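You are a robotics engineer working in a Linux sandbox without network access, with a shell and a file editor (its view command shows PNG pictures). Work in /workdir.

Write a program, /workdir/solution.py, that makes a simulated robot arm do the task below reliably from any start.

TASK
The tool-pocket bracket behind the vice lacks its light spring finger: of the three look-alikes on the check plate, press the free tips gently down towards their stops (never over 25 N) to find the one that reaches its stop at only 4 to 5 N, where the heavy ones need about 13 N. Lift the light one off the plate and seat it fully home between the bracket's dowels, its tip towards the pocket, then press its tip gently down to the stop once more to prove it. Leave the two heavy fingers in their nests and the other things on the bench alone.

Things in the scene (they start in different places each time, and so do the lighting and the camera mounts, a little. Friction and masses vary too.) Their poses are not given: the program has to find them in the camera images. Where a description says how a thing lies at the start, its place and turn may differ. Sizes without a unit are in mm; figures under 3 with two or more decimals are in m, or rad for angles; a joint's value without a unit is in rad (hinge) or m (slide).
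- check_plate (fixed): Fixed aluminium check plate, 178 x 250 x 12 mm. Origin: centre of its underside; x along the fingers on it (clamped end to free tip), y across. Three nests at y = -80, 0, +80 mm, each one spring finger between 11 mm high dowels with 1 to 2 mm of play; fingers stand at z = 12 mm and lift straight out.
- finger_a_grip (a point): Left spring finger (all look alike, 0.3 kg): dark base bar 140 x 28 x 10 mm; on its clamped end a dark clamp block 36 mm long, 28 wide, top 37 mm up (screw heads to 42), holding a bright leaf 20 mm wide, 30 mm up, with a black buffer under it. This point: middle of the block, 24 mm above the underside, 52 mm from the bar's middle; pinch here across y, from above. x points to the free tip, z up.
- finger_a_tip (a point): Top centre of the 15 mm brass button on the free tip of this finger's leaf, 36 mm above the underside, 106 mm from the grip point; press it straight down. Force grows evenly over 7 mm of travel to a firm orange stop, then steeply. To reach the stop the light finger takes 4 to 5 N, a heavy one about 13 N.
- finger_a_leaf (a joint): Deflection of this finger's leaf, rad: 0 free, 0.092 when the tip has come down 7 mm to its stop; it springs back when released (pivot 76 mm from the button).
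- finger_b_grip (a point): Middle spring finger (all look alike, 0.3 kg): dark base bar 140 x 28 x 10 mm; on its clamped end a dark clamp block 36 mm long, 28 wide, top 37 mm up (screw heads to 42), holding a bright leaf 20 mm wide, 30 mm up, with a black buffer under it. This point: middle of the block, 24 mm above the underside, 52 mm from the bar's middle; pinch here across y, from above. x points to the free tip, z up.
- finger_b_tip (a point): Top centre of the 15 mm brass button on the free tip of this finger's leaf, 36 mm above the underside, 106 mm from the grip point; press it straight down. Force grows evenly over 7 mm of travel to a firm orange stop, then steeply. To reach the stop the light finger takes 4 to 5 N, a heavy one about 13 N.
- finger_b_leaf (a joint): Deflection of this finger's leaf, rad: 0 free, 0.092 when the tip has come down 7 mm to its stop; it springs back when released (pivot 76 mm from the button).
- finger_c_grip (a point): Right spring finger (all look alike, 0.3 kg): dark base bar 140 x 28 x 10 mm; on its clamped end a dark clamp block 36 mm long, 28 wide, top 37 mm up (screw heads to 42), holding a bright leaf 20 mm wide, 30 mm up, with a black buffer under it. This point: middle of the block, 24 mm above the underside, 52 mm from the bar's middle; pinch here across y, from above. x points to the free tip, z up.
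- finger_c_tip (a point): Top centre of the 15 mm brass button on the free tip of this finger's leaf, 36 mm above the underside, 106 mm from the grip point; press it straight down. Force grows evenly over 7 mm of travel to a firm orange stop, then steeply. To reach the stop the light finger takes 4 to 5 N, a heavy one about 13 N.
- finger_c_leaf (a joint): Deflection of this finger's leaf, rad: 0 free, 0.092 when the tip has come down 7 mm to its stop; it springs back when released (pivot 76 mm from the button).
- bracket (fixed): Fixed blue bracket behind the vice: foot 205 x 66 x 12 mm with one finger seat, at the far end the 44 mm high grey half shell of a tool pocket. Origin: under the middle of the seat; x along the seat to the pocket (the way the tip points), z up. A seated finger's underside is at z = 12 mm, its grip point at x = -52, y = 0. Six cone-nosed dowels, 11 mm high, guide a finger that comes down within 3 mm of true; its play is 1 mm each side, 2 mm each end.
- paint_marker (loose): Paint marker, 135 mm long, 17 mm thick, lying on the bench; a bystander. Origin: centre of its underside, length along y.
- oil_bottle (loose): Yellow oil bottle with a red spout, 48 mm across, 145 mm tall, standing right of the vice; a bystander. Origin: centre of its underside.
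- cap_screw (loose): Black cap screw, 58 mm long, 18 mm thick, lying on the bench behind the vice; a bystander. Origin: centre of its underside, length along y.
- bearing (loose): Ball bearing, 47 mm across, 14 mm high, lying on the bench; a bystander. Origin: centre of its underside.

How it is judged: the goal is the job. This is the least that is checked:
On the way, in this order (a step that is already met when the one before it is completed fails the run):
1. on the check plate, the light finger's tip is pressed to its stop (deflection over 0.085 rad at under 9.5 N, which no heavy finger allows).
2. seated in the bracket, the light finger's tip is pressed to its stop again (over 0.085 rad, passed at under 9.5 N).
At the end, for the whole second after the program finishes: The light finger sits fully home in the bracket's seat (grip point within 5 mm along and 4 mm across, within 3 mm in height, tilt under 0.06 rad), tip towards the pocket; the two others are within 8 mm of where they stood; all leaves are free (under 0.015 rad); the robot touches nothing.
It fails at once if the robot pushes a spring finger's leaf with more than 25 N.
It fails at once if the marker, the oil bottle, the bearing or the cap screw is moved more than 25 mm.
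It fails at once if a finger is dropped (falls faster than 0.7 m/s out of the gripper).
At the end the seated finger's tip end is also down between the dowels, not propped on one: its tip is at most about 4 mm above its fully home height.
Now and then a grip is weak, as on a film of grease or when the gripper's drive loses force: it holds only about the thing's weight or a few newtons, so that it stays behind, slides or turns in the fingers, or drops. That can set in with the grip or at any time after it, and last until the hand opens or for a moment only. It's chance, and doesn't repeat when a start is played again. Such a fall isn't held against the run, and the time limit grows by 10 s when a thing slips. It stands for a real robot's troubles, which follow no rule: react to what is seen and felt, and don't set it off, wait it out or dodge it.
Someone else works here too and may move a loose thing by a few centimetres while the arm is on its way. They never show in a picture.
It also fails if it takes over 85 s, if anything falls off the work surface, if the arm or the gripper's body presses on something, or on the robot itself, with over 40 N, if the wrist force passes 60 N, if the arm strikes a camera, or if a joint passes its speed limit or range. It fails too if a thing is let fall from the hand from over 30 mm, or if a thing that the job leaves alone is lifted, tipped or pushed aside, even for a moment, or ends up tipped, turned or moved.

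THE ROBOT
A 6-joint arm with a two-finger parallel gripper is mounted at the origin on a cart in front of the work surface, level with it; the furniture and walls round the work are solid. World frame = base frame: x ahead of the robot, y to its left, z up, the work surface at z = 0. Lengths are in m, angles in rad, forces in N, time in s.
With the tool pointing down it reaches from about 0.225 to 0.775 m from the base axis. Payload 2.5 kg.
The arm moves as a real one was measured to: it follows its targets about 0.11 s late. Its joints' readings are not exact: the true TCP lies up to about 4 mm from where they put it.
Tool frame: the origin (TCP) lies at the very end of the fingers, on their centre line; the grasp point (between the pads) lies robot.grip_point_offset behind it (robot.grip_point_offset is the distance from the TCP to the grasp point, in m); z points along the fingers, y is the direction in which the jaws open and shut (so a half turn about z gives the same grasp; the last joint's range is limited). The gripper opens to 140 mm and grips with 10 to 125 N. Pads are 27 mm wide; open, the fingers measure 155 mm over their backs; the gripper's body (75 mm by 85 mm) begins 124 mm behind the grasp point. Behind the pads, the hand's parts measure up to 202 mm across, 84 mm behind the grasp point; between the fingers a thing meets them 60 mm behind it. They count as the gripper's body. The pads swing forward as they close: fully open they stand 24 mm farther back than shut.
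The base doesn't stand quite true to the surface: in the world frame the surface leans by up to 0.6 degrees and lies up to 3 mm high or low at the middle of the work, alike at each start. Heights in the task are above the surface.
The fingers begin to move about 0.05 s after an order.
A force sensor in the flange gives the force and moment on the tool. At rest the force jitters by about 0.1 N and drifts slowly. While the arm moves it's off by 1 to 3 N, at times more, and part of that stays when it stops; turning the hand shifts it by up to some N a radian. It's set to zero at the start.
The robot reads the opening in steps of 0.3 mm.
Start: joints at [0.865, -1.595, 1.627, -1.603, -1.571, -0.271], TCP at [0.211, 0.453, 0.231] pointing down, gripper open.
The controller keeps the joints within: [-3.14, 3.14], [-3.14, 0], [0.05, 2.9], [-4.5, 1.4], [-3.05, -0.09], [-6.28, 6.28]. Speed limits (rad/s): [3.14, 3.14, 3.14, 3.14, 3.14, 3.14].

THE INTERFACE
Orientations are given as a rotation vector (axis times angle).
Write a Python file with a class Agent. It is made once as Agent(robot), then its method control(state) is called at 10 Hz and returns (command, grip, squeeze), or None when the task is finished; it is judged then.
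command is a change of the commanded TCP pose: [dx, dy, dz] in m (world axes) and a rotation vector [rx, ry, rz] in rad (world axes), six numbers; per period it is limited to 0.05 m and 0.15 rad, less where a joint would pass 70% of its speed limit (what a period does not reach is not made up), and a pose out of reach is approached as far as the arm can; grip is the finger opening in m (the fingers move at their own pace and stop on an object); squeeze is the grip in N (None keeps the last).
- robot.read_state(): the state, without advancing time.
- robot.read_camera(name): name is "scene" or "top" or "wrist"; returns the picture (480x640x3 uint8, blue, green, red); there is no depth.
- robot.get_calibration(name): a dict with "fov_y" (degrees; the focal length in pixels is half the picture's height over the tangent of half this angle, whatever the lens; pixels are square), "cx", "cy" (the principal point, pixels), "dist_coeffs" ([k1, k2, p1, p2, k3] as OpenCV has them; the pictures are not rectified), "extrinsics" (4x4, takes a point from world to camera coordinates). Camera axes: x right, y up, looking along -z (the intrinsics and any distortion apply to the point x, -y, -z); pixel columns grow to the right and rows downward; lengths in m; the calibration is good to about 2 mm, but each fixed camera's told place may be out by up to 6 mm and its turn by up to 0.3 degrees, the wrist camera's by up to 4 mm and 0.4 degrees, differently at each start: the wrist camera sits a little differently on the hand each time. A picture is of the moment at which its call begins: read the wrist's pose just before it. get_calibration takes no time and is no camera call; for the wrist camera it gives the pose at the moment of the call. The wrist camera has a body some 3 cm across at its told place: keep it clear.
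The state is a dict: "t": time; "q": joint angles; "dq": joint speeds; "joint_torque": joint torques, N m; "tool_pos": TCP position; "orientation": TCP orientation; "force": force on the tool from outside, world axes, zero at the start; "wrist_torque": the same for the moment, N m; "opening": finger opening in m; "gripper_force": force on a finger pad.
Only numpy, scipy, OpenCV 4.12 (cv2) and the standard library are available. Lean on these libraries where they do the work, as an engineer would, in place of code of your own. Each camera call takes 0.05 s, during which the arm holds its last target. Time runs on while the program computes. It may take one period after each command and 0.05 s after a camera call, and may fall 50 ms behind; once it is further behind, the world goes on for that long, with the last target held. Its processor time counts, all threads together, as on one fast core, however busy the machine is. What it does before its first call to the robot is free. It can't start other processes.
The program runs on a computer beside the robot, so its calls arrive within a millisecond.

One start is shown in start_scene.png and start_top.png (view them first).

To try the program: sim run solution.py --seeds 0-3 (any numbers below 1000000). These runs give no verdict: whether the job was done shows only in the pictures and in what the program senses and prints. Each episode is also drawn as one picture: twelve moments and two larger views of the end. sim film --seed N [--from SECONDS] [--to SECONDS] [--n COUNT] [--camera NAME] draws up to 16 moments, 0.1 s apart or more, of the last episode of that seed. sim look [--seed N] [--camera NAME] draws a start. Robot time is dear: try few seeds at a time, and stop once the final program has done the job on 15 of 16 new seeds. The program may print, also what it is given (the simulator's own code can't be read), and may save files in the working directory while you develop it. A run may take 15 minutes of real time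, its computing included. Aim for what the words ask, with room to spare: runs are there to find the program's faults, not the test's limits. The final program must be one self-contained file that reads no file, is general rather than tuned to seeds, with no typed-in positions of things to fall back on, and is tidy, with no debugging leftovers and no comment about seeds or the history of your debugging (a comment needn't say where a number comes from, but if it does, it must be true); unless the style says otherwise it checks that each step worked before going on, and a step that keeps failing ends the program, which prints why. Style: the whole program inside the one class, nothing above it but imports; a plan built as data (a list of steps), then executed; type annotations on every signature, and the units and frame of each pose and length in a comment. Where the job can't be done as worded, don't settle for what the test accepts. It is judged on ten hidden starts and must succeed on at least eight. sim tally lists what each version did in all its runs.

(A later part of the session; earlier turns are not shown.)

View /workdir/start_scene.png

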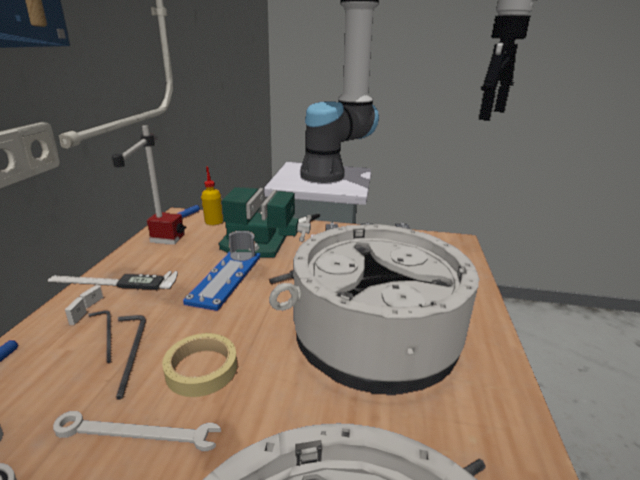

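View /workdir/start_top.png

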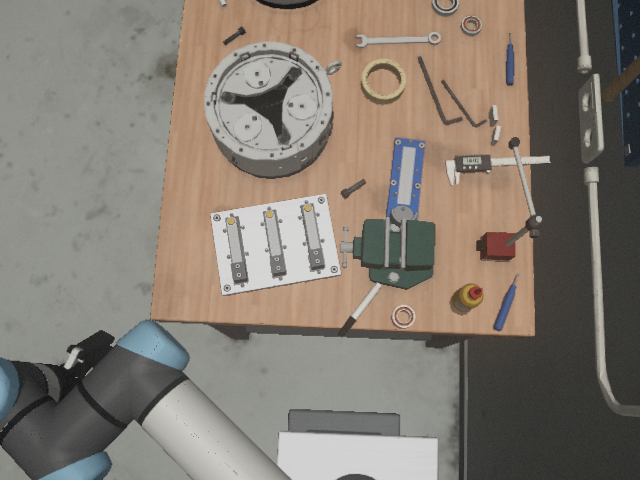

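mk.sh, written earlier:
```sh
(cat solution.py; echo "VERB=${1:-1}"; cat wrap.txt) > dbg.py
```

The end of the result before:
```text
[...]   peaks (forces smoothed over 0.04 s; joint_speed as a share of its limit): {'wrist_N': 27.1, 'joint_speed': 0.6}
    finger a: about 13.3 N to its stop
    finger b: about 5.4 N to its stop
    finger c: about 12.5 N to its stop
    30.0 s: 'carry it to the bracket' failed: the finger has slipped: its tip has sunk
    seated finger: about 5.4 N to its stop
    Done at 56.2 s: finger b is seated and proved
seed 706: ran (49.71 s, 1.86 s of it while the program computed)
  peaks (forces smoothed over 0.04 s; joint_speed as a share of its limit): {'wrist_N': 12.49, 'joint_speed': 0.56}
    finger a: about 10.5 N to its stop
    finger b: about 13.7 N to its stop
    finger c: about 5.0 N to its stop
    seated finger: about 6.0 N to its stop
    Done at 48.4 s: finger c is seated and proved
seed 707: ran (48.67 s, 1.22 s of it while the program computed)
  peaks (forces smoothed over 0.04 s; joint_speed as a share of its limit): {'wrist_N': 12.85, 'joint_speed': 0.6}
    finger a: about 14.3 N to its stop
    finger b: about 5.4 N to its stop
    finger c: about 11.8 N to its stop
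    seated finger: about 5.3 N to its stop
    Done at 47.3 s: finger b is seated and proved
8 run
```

```bash
cd /workdir; sim run solution.py --seeds 708-715 | grep -v "drawn\|printed"; python3 - <<'E'
import cv2,numpy as np,glob
F=sorted(glob.glob('pics/film_*_7??.png'),key=lambda f:f[-7:]);print(len(F))
ims=[]
for f in F:
    i=cv2.imread(f)[675:];ims.append(np.hstack([i[:300,150:370],cv2.resize(i[130:330,770:1050],(260,186))if 0 else cv2.resize(i[110:340,760:1030],(352,300))]))
cv2.imwrite('m.png',np.vstack([np.hstack(ims[i:i+4]) for i in range(0,16,4)]))
E
sim film --seed 705 --from 29.4 --to 33 --n 12 --camera wrist
```

View /workdir/m.png

View /workdir/pics/part_3_705.png

```text
seed 708: ran (63.28 s, 0.88 s of it while the program computed)
  peaks (forces smoothed over 0.04 s; joint_speed as a share of its limit): {'wrist_N': 13.88, 'joint_speed': 0.61}
    finger a: about 11.8 N to its stop
    finger b: about 4.4 N to its stop
    finger c: about 11.3 N to its stop
    34.4 s: 'carry it to the bracket' failed: the finger has slipped: its tip has sunk
    seated finger: about 5.6 N to its stop
    Done at 61.9 s: finger b is seated and proved
seed 709: ran (56.88 s, 1.72 s of it while the program computed)
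  peaks (forces smoothed over 0.04 s; joint_speed as a share of its limit): {'wrist_N': 11.88, 'joint_speed': 0.59}
    finger a: about 12.6 N to its stop
    finger b: about 10.7 N to its stop
    finger c: about 5.6 N to its stop
    30.1 s: 'carry it to the bracket' failed: the finger has slipped: its tip has sunk
    seated finger: about 5.9 N to its stop
    Done at 55.5 s: finger c is seated and proved
seed 710: ran (48.67 s, 1.12 s of it while the program computed)
  peaks (forces smoothed over 0.04 s; joint_speed as a share of its limit): {'wrist_N': 10.86, 'joint_speed': 0.62}
    finger a: about 11.1 N to its stop
    finger b: about 5.2 N to its stop
    finger c: about 11.1 N to its stop
    seated finger: about 4.7 N to its stop
    Done at 47.3 s: finger b is seated and proved
seed 711: ran (48.36 s, 0.86 s of it while the program computed)
  peaks (forces smoothed over 0.04 s; joint_speed as a share of its limit): {'wrist_N': 9.93, 'joint_speed': 0.62}
    finger a: about 12.8 N to its stop
    finger b: about 13.2 N to its stop
    finger c: about 6.4 N to its stop
    seated finger: about 4.1 N to its stop
    Done at 47.0 s: finger c is seated and proved
seed 712: ran (63.63 s, 1.48 s of it while the program computed)
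  peaks (forces smoothed over 0.04 s; joint_speed as a share of its limit): {'wrist_N': 11.43, 'joint_speed': 0.57}
    finger a: about 5.5 N to its stop
    finger b: about 13.9 N to its stop
    finger c: about 14.0 N to its stop
    31.0 s: 'carry it to the bracket' failed: the finger has slipped: its tip has sunk
    seated finger: about 4.2 N to its stop
    Done at 62.3 s: finger a is seated and proved
seed 713: ran (48.83 s, 1.43 s of it while the program computed)
  peaks (forces smoothed over 0.04 s; joint_speed as a share of its limit): {'wrist_N': 9.58, 'joint_speed': 0.56}
    finger a: about 11.6 N to its stop
    finger b: about 11.4 N to its stop
    finger c: about 6.1 N to its stop
    seated finger: about 4.5 N to its stop
    Done at 47.5 s: finger c is seated and proved
seed 714: ran (48.6 s, 1.15 s of it while the program computed)
  peaks (forces smoothed over 0.04 s; joint_speed as a share of its limit): {'wrist_N': 11.75, 'joint_speed': 0.57}
    finger a: about 12.7 N to its stop
    finger b: about 12.4 N to its stop
    finger c: about 5.6 N to its stop
    seated finger: about 5.5 N to its stop
    Done at 47.2 s: finger c is seated and proved
seed 715: ran (57.12 s, 1.22 s of it while the program computed)
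  peaks (forces smoothed over 0.04 s; joint_speed as a share of its limit): {'wrist_N': 26.12, 'joint_speed': 0.6}
    finger a: about 13.2 N to its stop
    finger b: about 13.3 N to its stop
    finger c: about 5.2 N to its stop
    29.1 s: 'carry it to the bracket' failed: the finger has slipped: its tip has sunk
    seated finger: about 4.7 N to its stop
    Done at 55.8 s: finger c is seated and proved
8 run
16
picture: /workdir/pics/part_3_705.png
```

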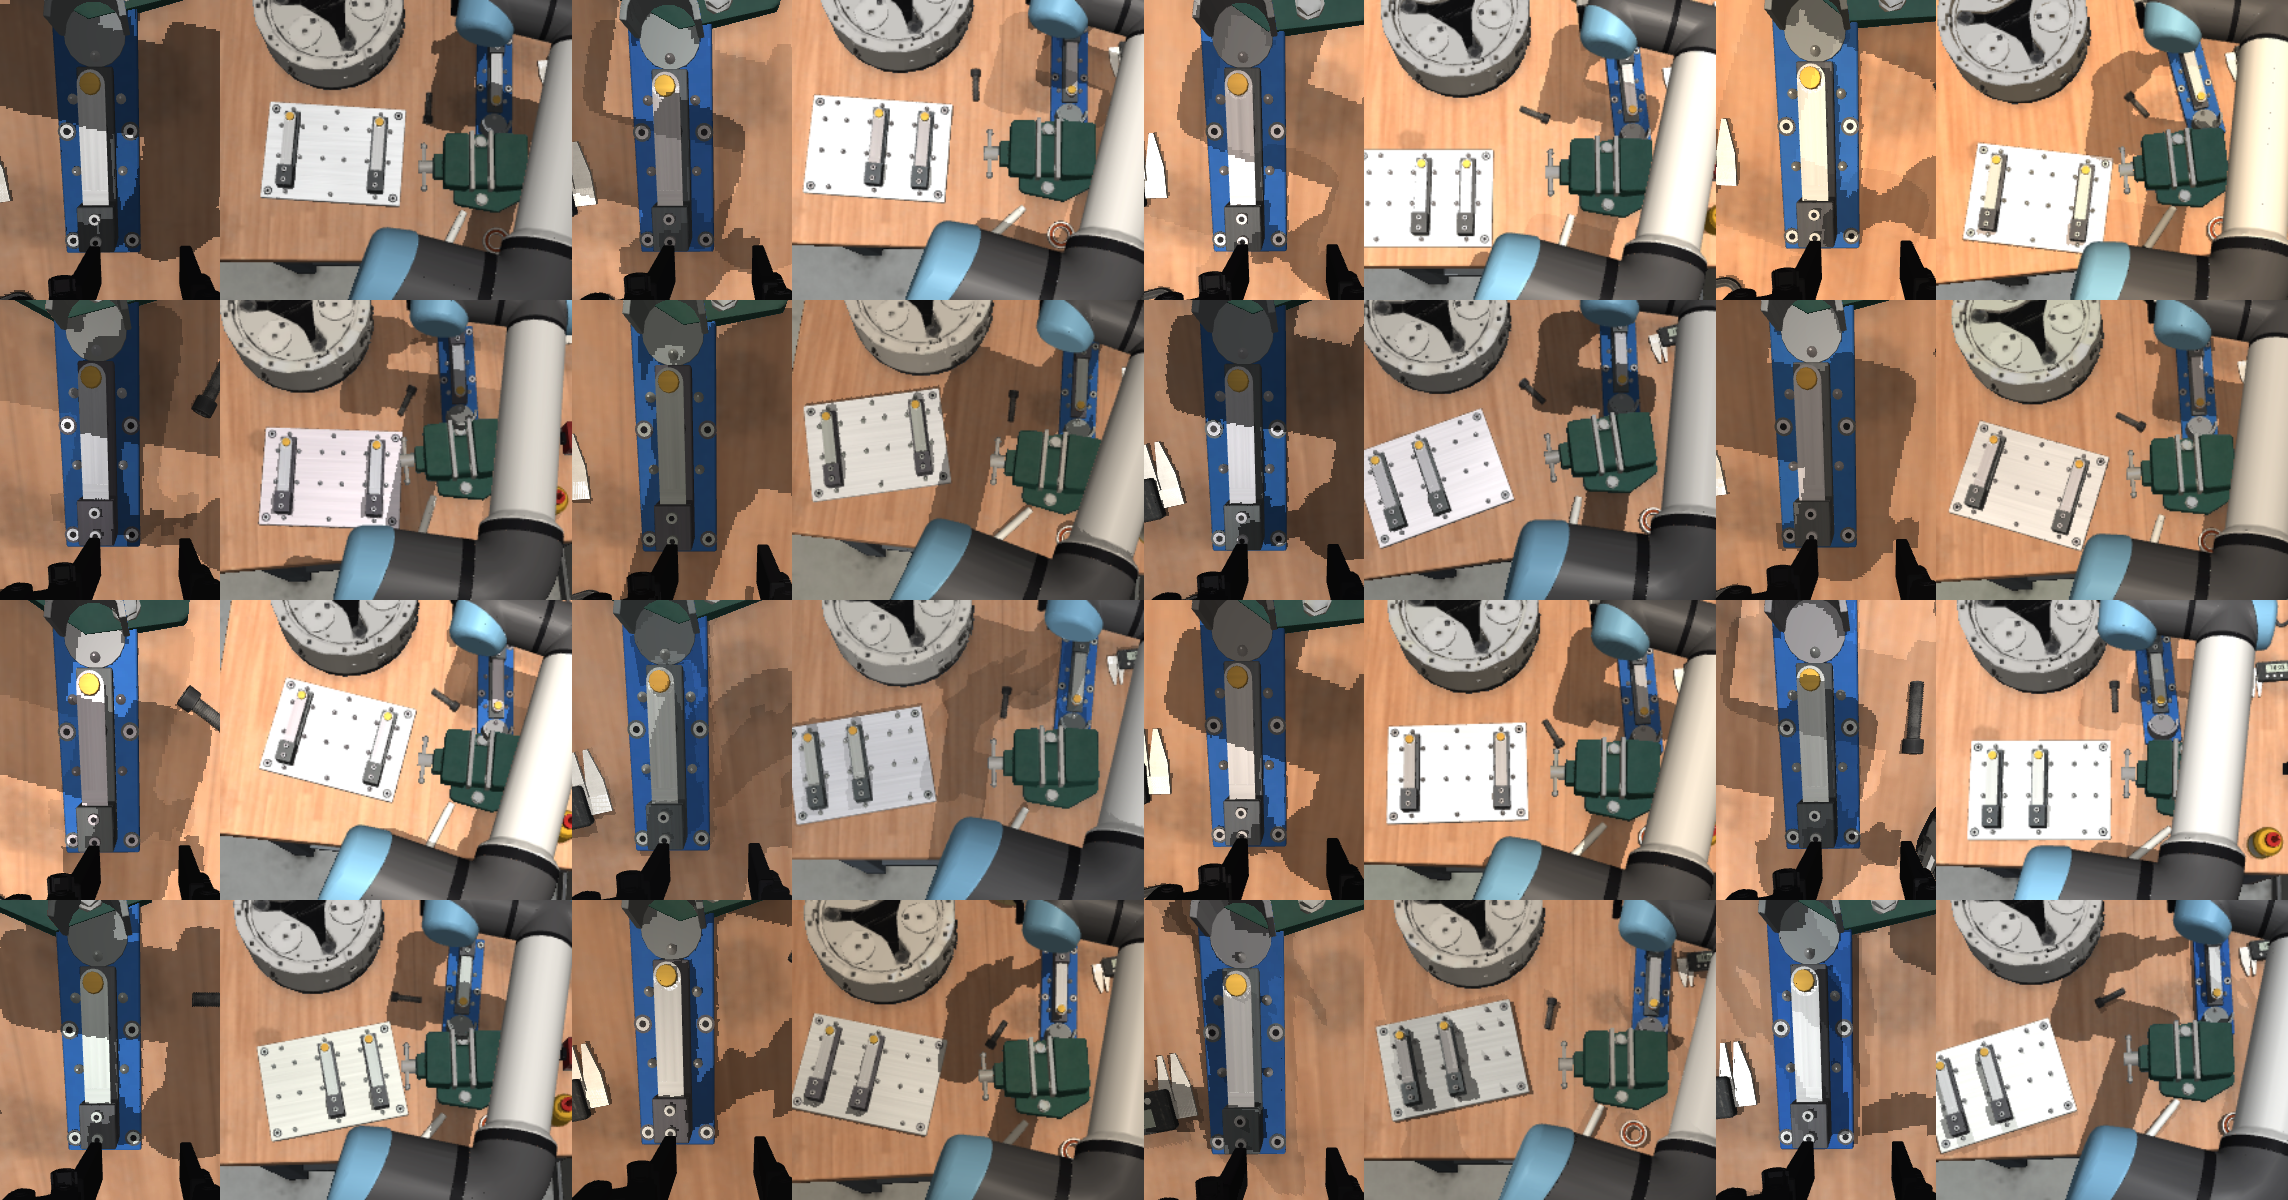

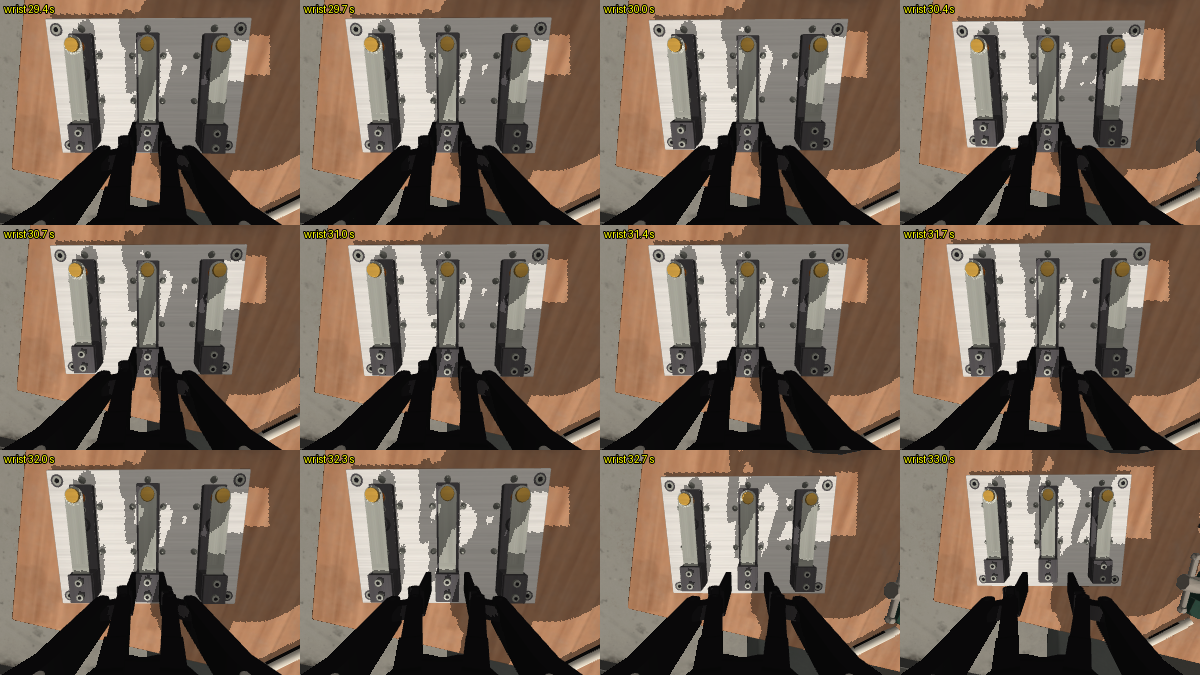

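```bash
cd /workdir; sim film --seed 708 --from 33.6 --to 44 --n 16 --camera wrist; sim film --seed 712 --from 30.4 --to 40 --n 16 --camera wrist; python3 -c "
import cv2,numpy as np;cv2.imwrite('pics/slips.png',np.hstack([cv2.imread('pics/part_4_708.png'),cv2.imread('pics/part_5_712.png')]))"; sim tally | tail -25; sed -n 285,345p solution.py; grep -n -i "seed\|debug" solution.py; mkdir -p dev; mv an.py ba*.py dbg.py det.py e*.py inj.txt wrap.txt mk.sh off*.py p[01].py soltmp.py u.py *.txt m*.png looks d dev/ 2>/dev/null; rm -rf __pycache__; ls
```

View /workdir/pics/slips.png

```text
picture: /workdir/pics/part_4_708.png
picture: /workdir/pics/part_5_712.png
version 1, p0.py: 1 runs, on seeds 1; peak wrist force 0 N, highest fall 0 mm, largest shift of a thing to be left alone 0 mm
version 2, p1.py: 1 runs, on seeds 1; peak wrist force 2 N, highest fall 0 mm, largest shift of a thing to be left alone 0 mm
version 3, dbg.py: 1 runs, on seeds 1; peak wrist force 12 N, highest fall 0 mm, largest shift of a thing to be left alone 328 mm
version 4, dbg.py: 2 runs, on seeds 1-2; peak wrist force 21 N, highest fall 1 mm, largest shift of a thing to be left alone 434 mm
version 5, dbg.py: 4 runs, on seeds 2-5; peak wrist force 10 N, highest fall 1 mm, largest shift of a thing to be left alone 434 mm
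version 6, dbg.py: 1 runs, on seeds 2; peak wrist force 10 N, highest fall 0 mm, largest shift of a thing to be left alone 434 mm
version 7, dbg.py: 1 runs, on seeds 5; peak wrist force 10 N, highest fall 0 mm, largest shift of a thing to be left alone 288 mm
version 8, dbg.py: 4 runs, on seeds 2-5; peak wrist force 51 N, highest fall 41 mm, largest shift of a thing to be left alone 306 mm
version 9, dbg.py: 4 runs, on seeds 2-5; peak wrist force 23 N, highest fall 32 mm, largest shift of a thing to be left alone 434 mm
version 10, solution.py: 16 runs, on seeds 106,111,116,121,131,138,500-509; peak wrist force 32 N, highest fall 10 mm, largest shift of a thing to be left alone 442 mm
version 11, solution.py as it stands: 16 runs, on seeds 700-715; peak wrist force 27 N, highest fall 3 mm, largest shift of a thing to be left alone 484 mm
        Returns the leaf's spring rate, N/m, and how far above the seen height it was felt, m.
        """
        self.opening = 0.0
        top = self.level(finger @ self.pose(self.BUTTON_TOP))
        above = top @ self.pose((0, 0, 0.018))  # both hand poses, world
        yield from self.move(above, settle=False)
        yield from self.move(top @ self.pose((0, 0, 0.005 if self.height_errors else 0.008)))
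        zero = yield from self.weigh()
        depths, loads = [], []  # m below the seen top; N
        while True:
            depths.append(top[2, 3] - self.state["tool_pos"][2])
            loads.append(self.state["force"][2] - zero)
            if loads[-1] > self.PRESS_LOAD or depths[-1] > self.TRAVEL + 0.008:
                break
            yield self.raised(self.target, -0.0006 if loads[-1] < 2.7 else -0.00025)
        yield self.target
        yield from self.move(above, settle=False)
        depth, load = np.array(depths), np.array(loads)
        if load[-1] < self.PRESS_LOAD:
            raise self.Failed("nothing was felt under the jaws")
        springy = np.maximum.accumulate(load) < 5.5  # N: leaves out a light finger's stop
        rate, contact = self.fit_spring(depth[springy], load[springy])
        if rate < self.LIGHT_RATE and depth[-1] - contact < self.TRAVEL - 0.0015:
            raise self.Failed(f"the tip went down only {(depth[-1] - contact) * 1000:.1f} mm")
        return rate, -contact

    def fit_spring(self, depth: np.ndarray, load: np.ndarray) -> tuple[float, float]:
        """Rate, N/m, and depth of first contact, m, of a load that is steady, then rises evenly."""
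        fits = []
        for contact in np.arange(depth[0], depth[-1] - 0.001, 0.0001):
            model = np.column_stack([np.maximum(depth - contact, 0), np.ones_like(depth)])
            solution = np.linalg.lstsq(model, load)[0]
            fits.append((np.linalg.norm(model @ solution - load), solution[0], contact))
        if not fits:
            raise self.Failed("what the jaws met is no spring")
        return min(fits)[1:]

    def correct_height(self, error: float) -> None:
        """Moves the camera, and what it has seen, up by its share of a felt height error, m."""
        self.height_errors.append(error)
        share = error / len(self.height_errors)
        self.mount = self.raised(self.mount, share)
        self.fingers = [self.raised(finger, share) for finger in self.fingers]

    def weigh(self) -> Motion:
        """Returns the mean upward force on the resting hand, N."""
        forces = []
        for _ in range(2):
            yield self.target
            forces.append(self.state["force"][2])
        return float(np.mean(forces))

    def lower(self, goal: np.ndarray, stride: float, limit: float) -> Motion:
        """Goes to a hand pose (world) by a stride, m, a period, unless the upward force passes
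        a limit, N. Returns whether it did."""
        start = self.target
        change = self.difference(start, goal)
        count = int(np.linalg.norm(change[:3]) / stride) + 1
        for share in np.linspace(0, 1, count + 1)[1:]:
            yield self.shifted(start, share * change)
            if self.state["force"][2] > limit:
dev
pics
solution.py
start_scene.png
start_top.png
```

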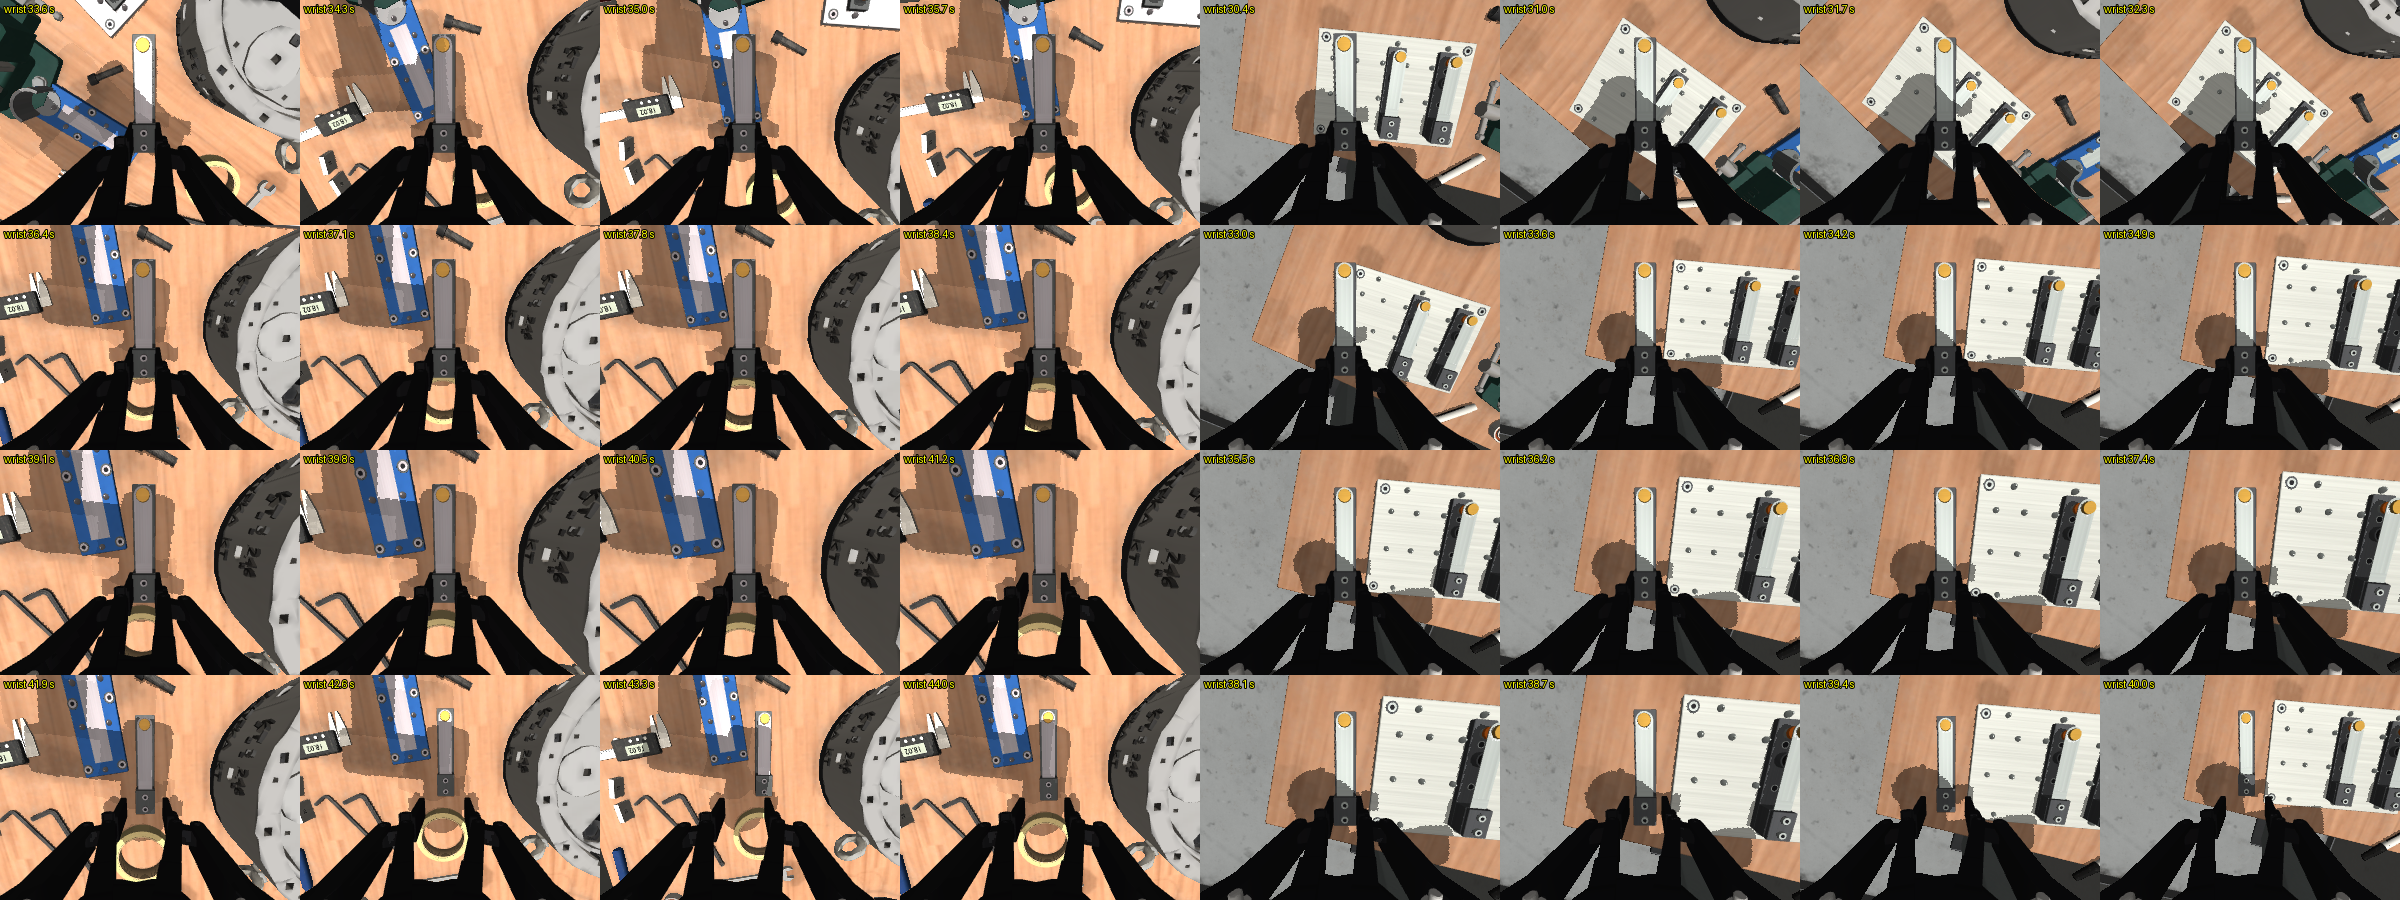

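```bash
cd /workdir; python3 - <<'E'
import pickle,numpy as np
for tag,tally in (('242707',328),('842247',434),('866512',288)):
    P=pickle.load(open(f'dev/d/{tag}.pkl','rb'))['paths'][0];a,b=P[0],P[-1]
    print(tally,{x:round(float(np.linalg.norm((a[:2,3]+a[:2,0]*x/1e3)-(b[:2,3]+b[:2,0]*(x-2)/1e3)))*1e3) for x in(0,16,25,54)})
E
for s in $(seq 700 715); do a=$(sim film --seed $s --from 0 --to 70 --n 2 --camera top | sed 's/picture: //'); mv $a dev/se_$s.png; done; python3 - <<'E'
import cv2,numpy as np
o=[]
for s in range(700,716):
    i=cv2.imread(f'/workdir/dev/se_{s}.png');h=i.shape[0];w=h*4//3;a,b=i[:,:w],i[:,w:2*w]
    m=np.dstack([a[...,2],a[...,2],b[...,2]])[int(h*.25):int(h*.75),int(w*.2):int(w*.82)];o.append(cv2.resize(m,(480,290),interpolation=cv2.INTER_CUBIC))
print(i.shape);cv2.imwrite('/workdir/dev/se.png',np.vstack([np.hstack(o[k:k+4]) for k in range(0,16,4)]))
E
```

View /workdir/dev/se.png

```text
328 {0: 355, 16: 336, 25: 326, 54: 298}
434 {0: 449, 16: 438, 25: 433, 54: 422}
288 {0: 313, 16: 295, 25: 286, 54: 262}
(450, 1200, 3)
```

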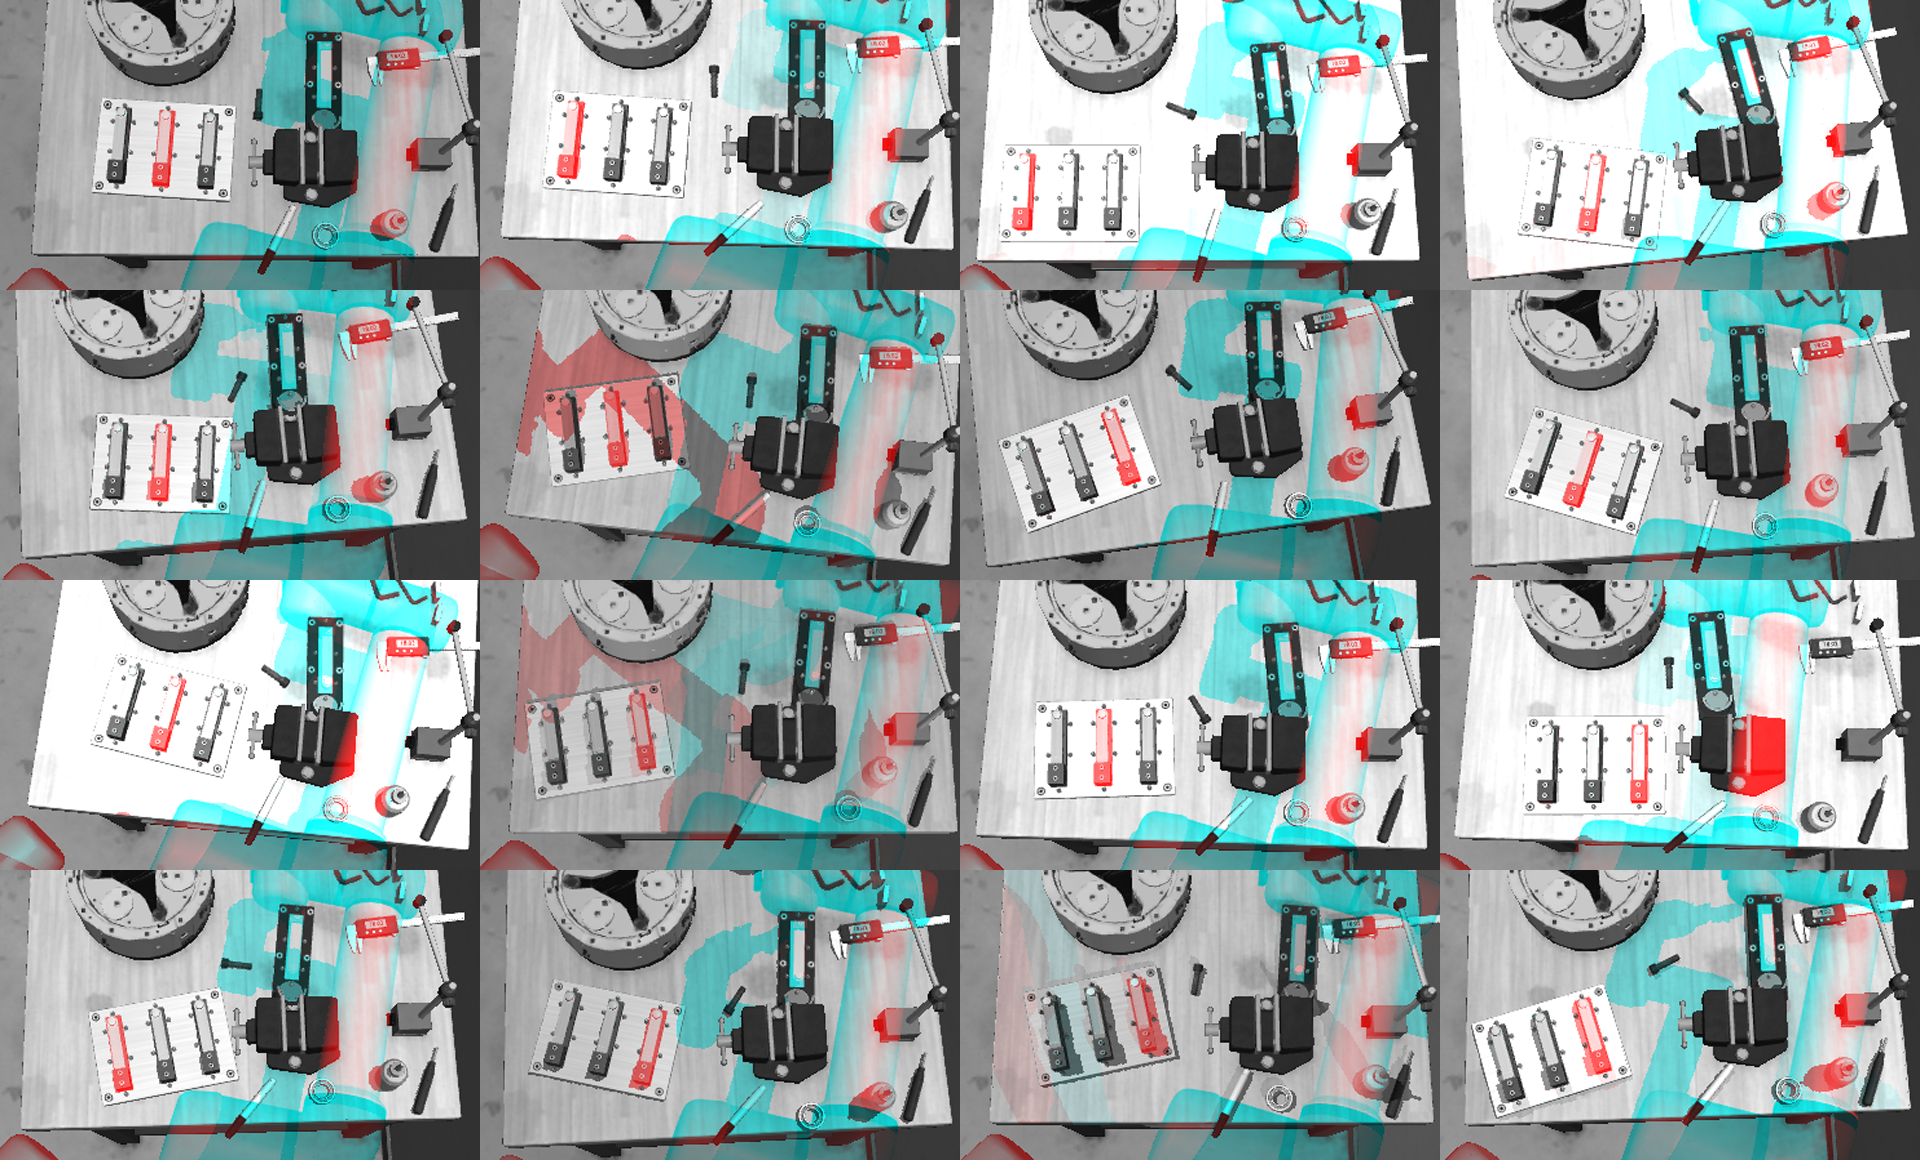

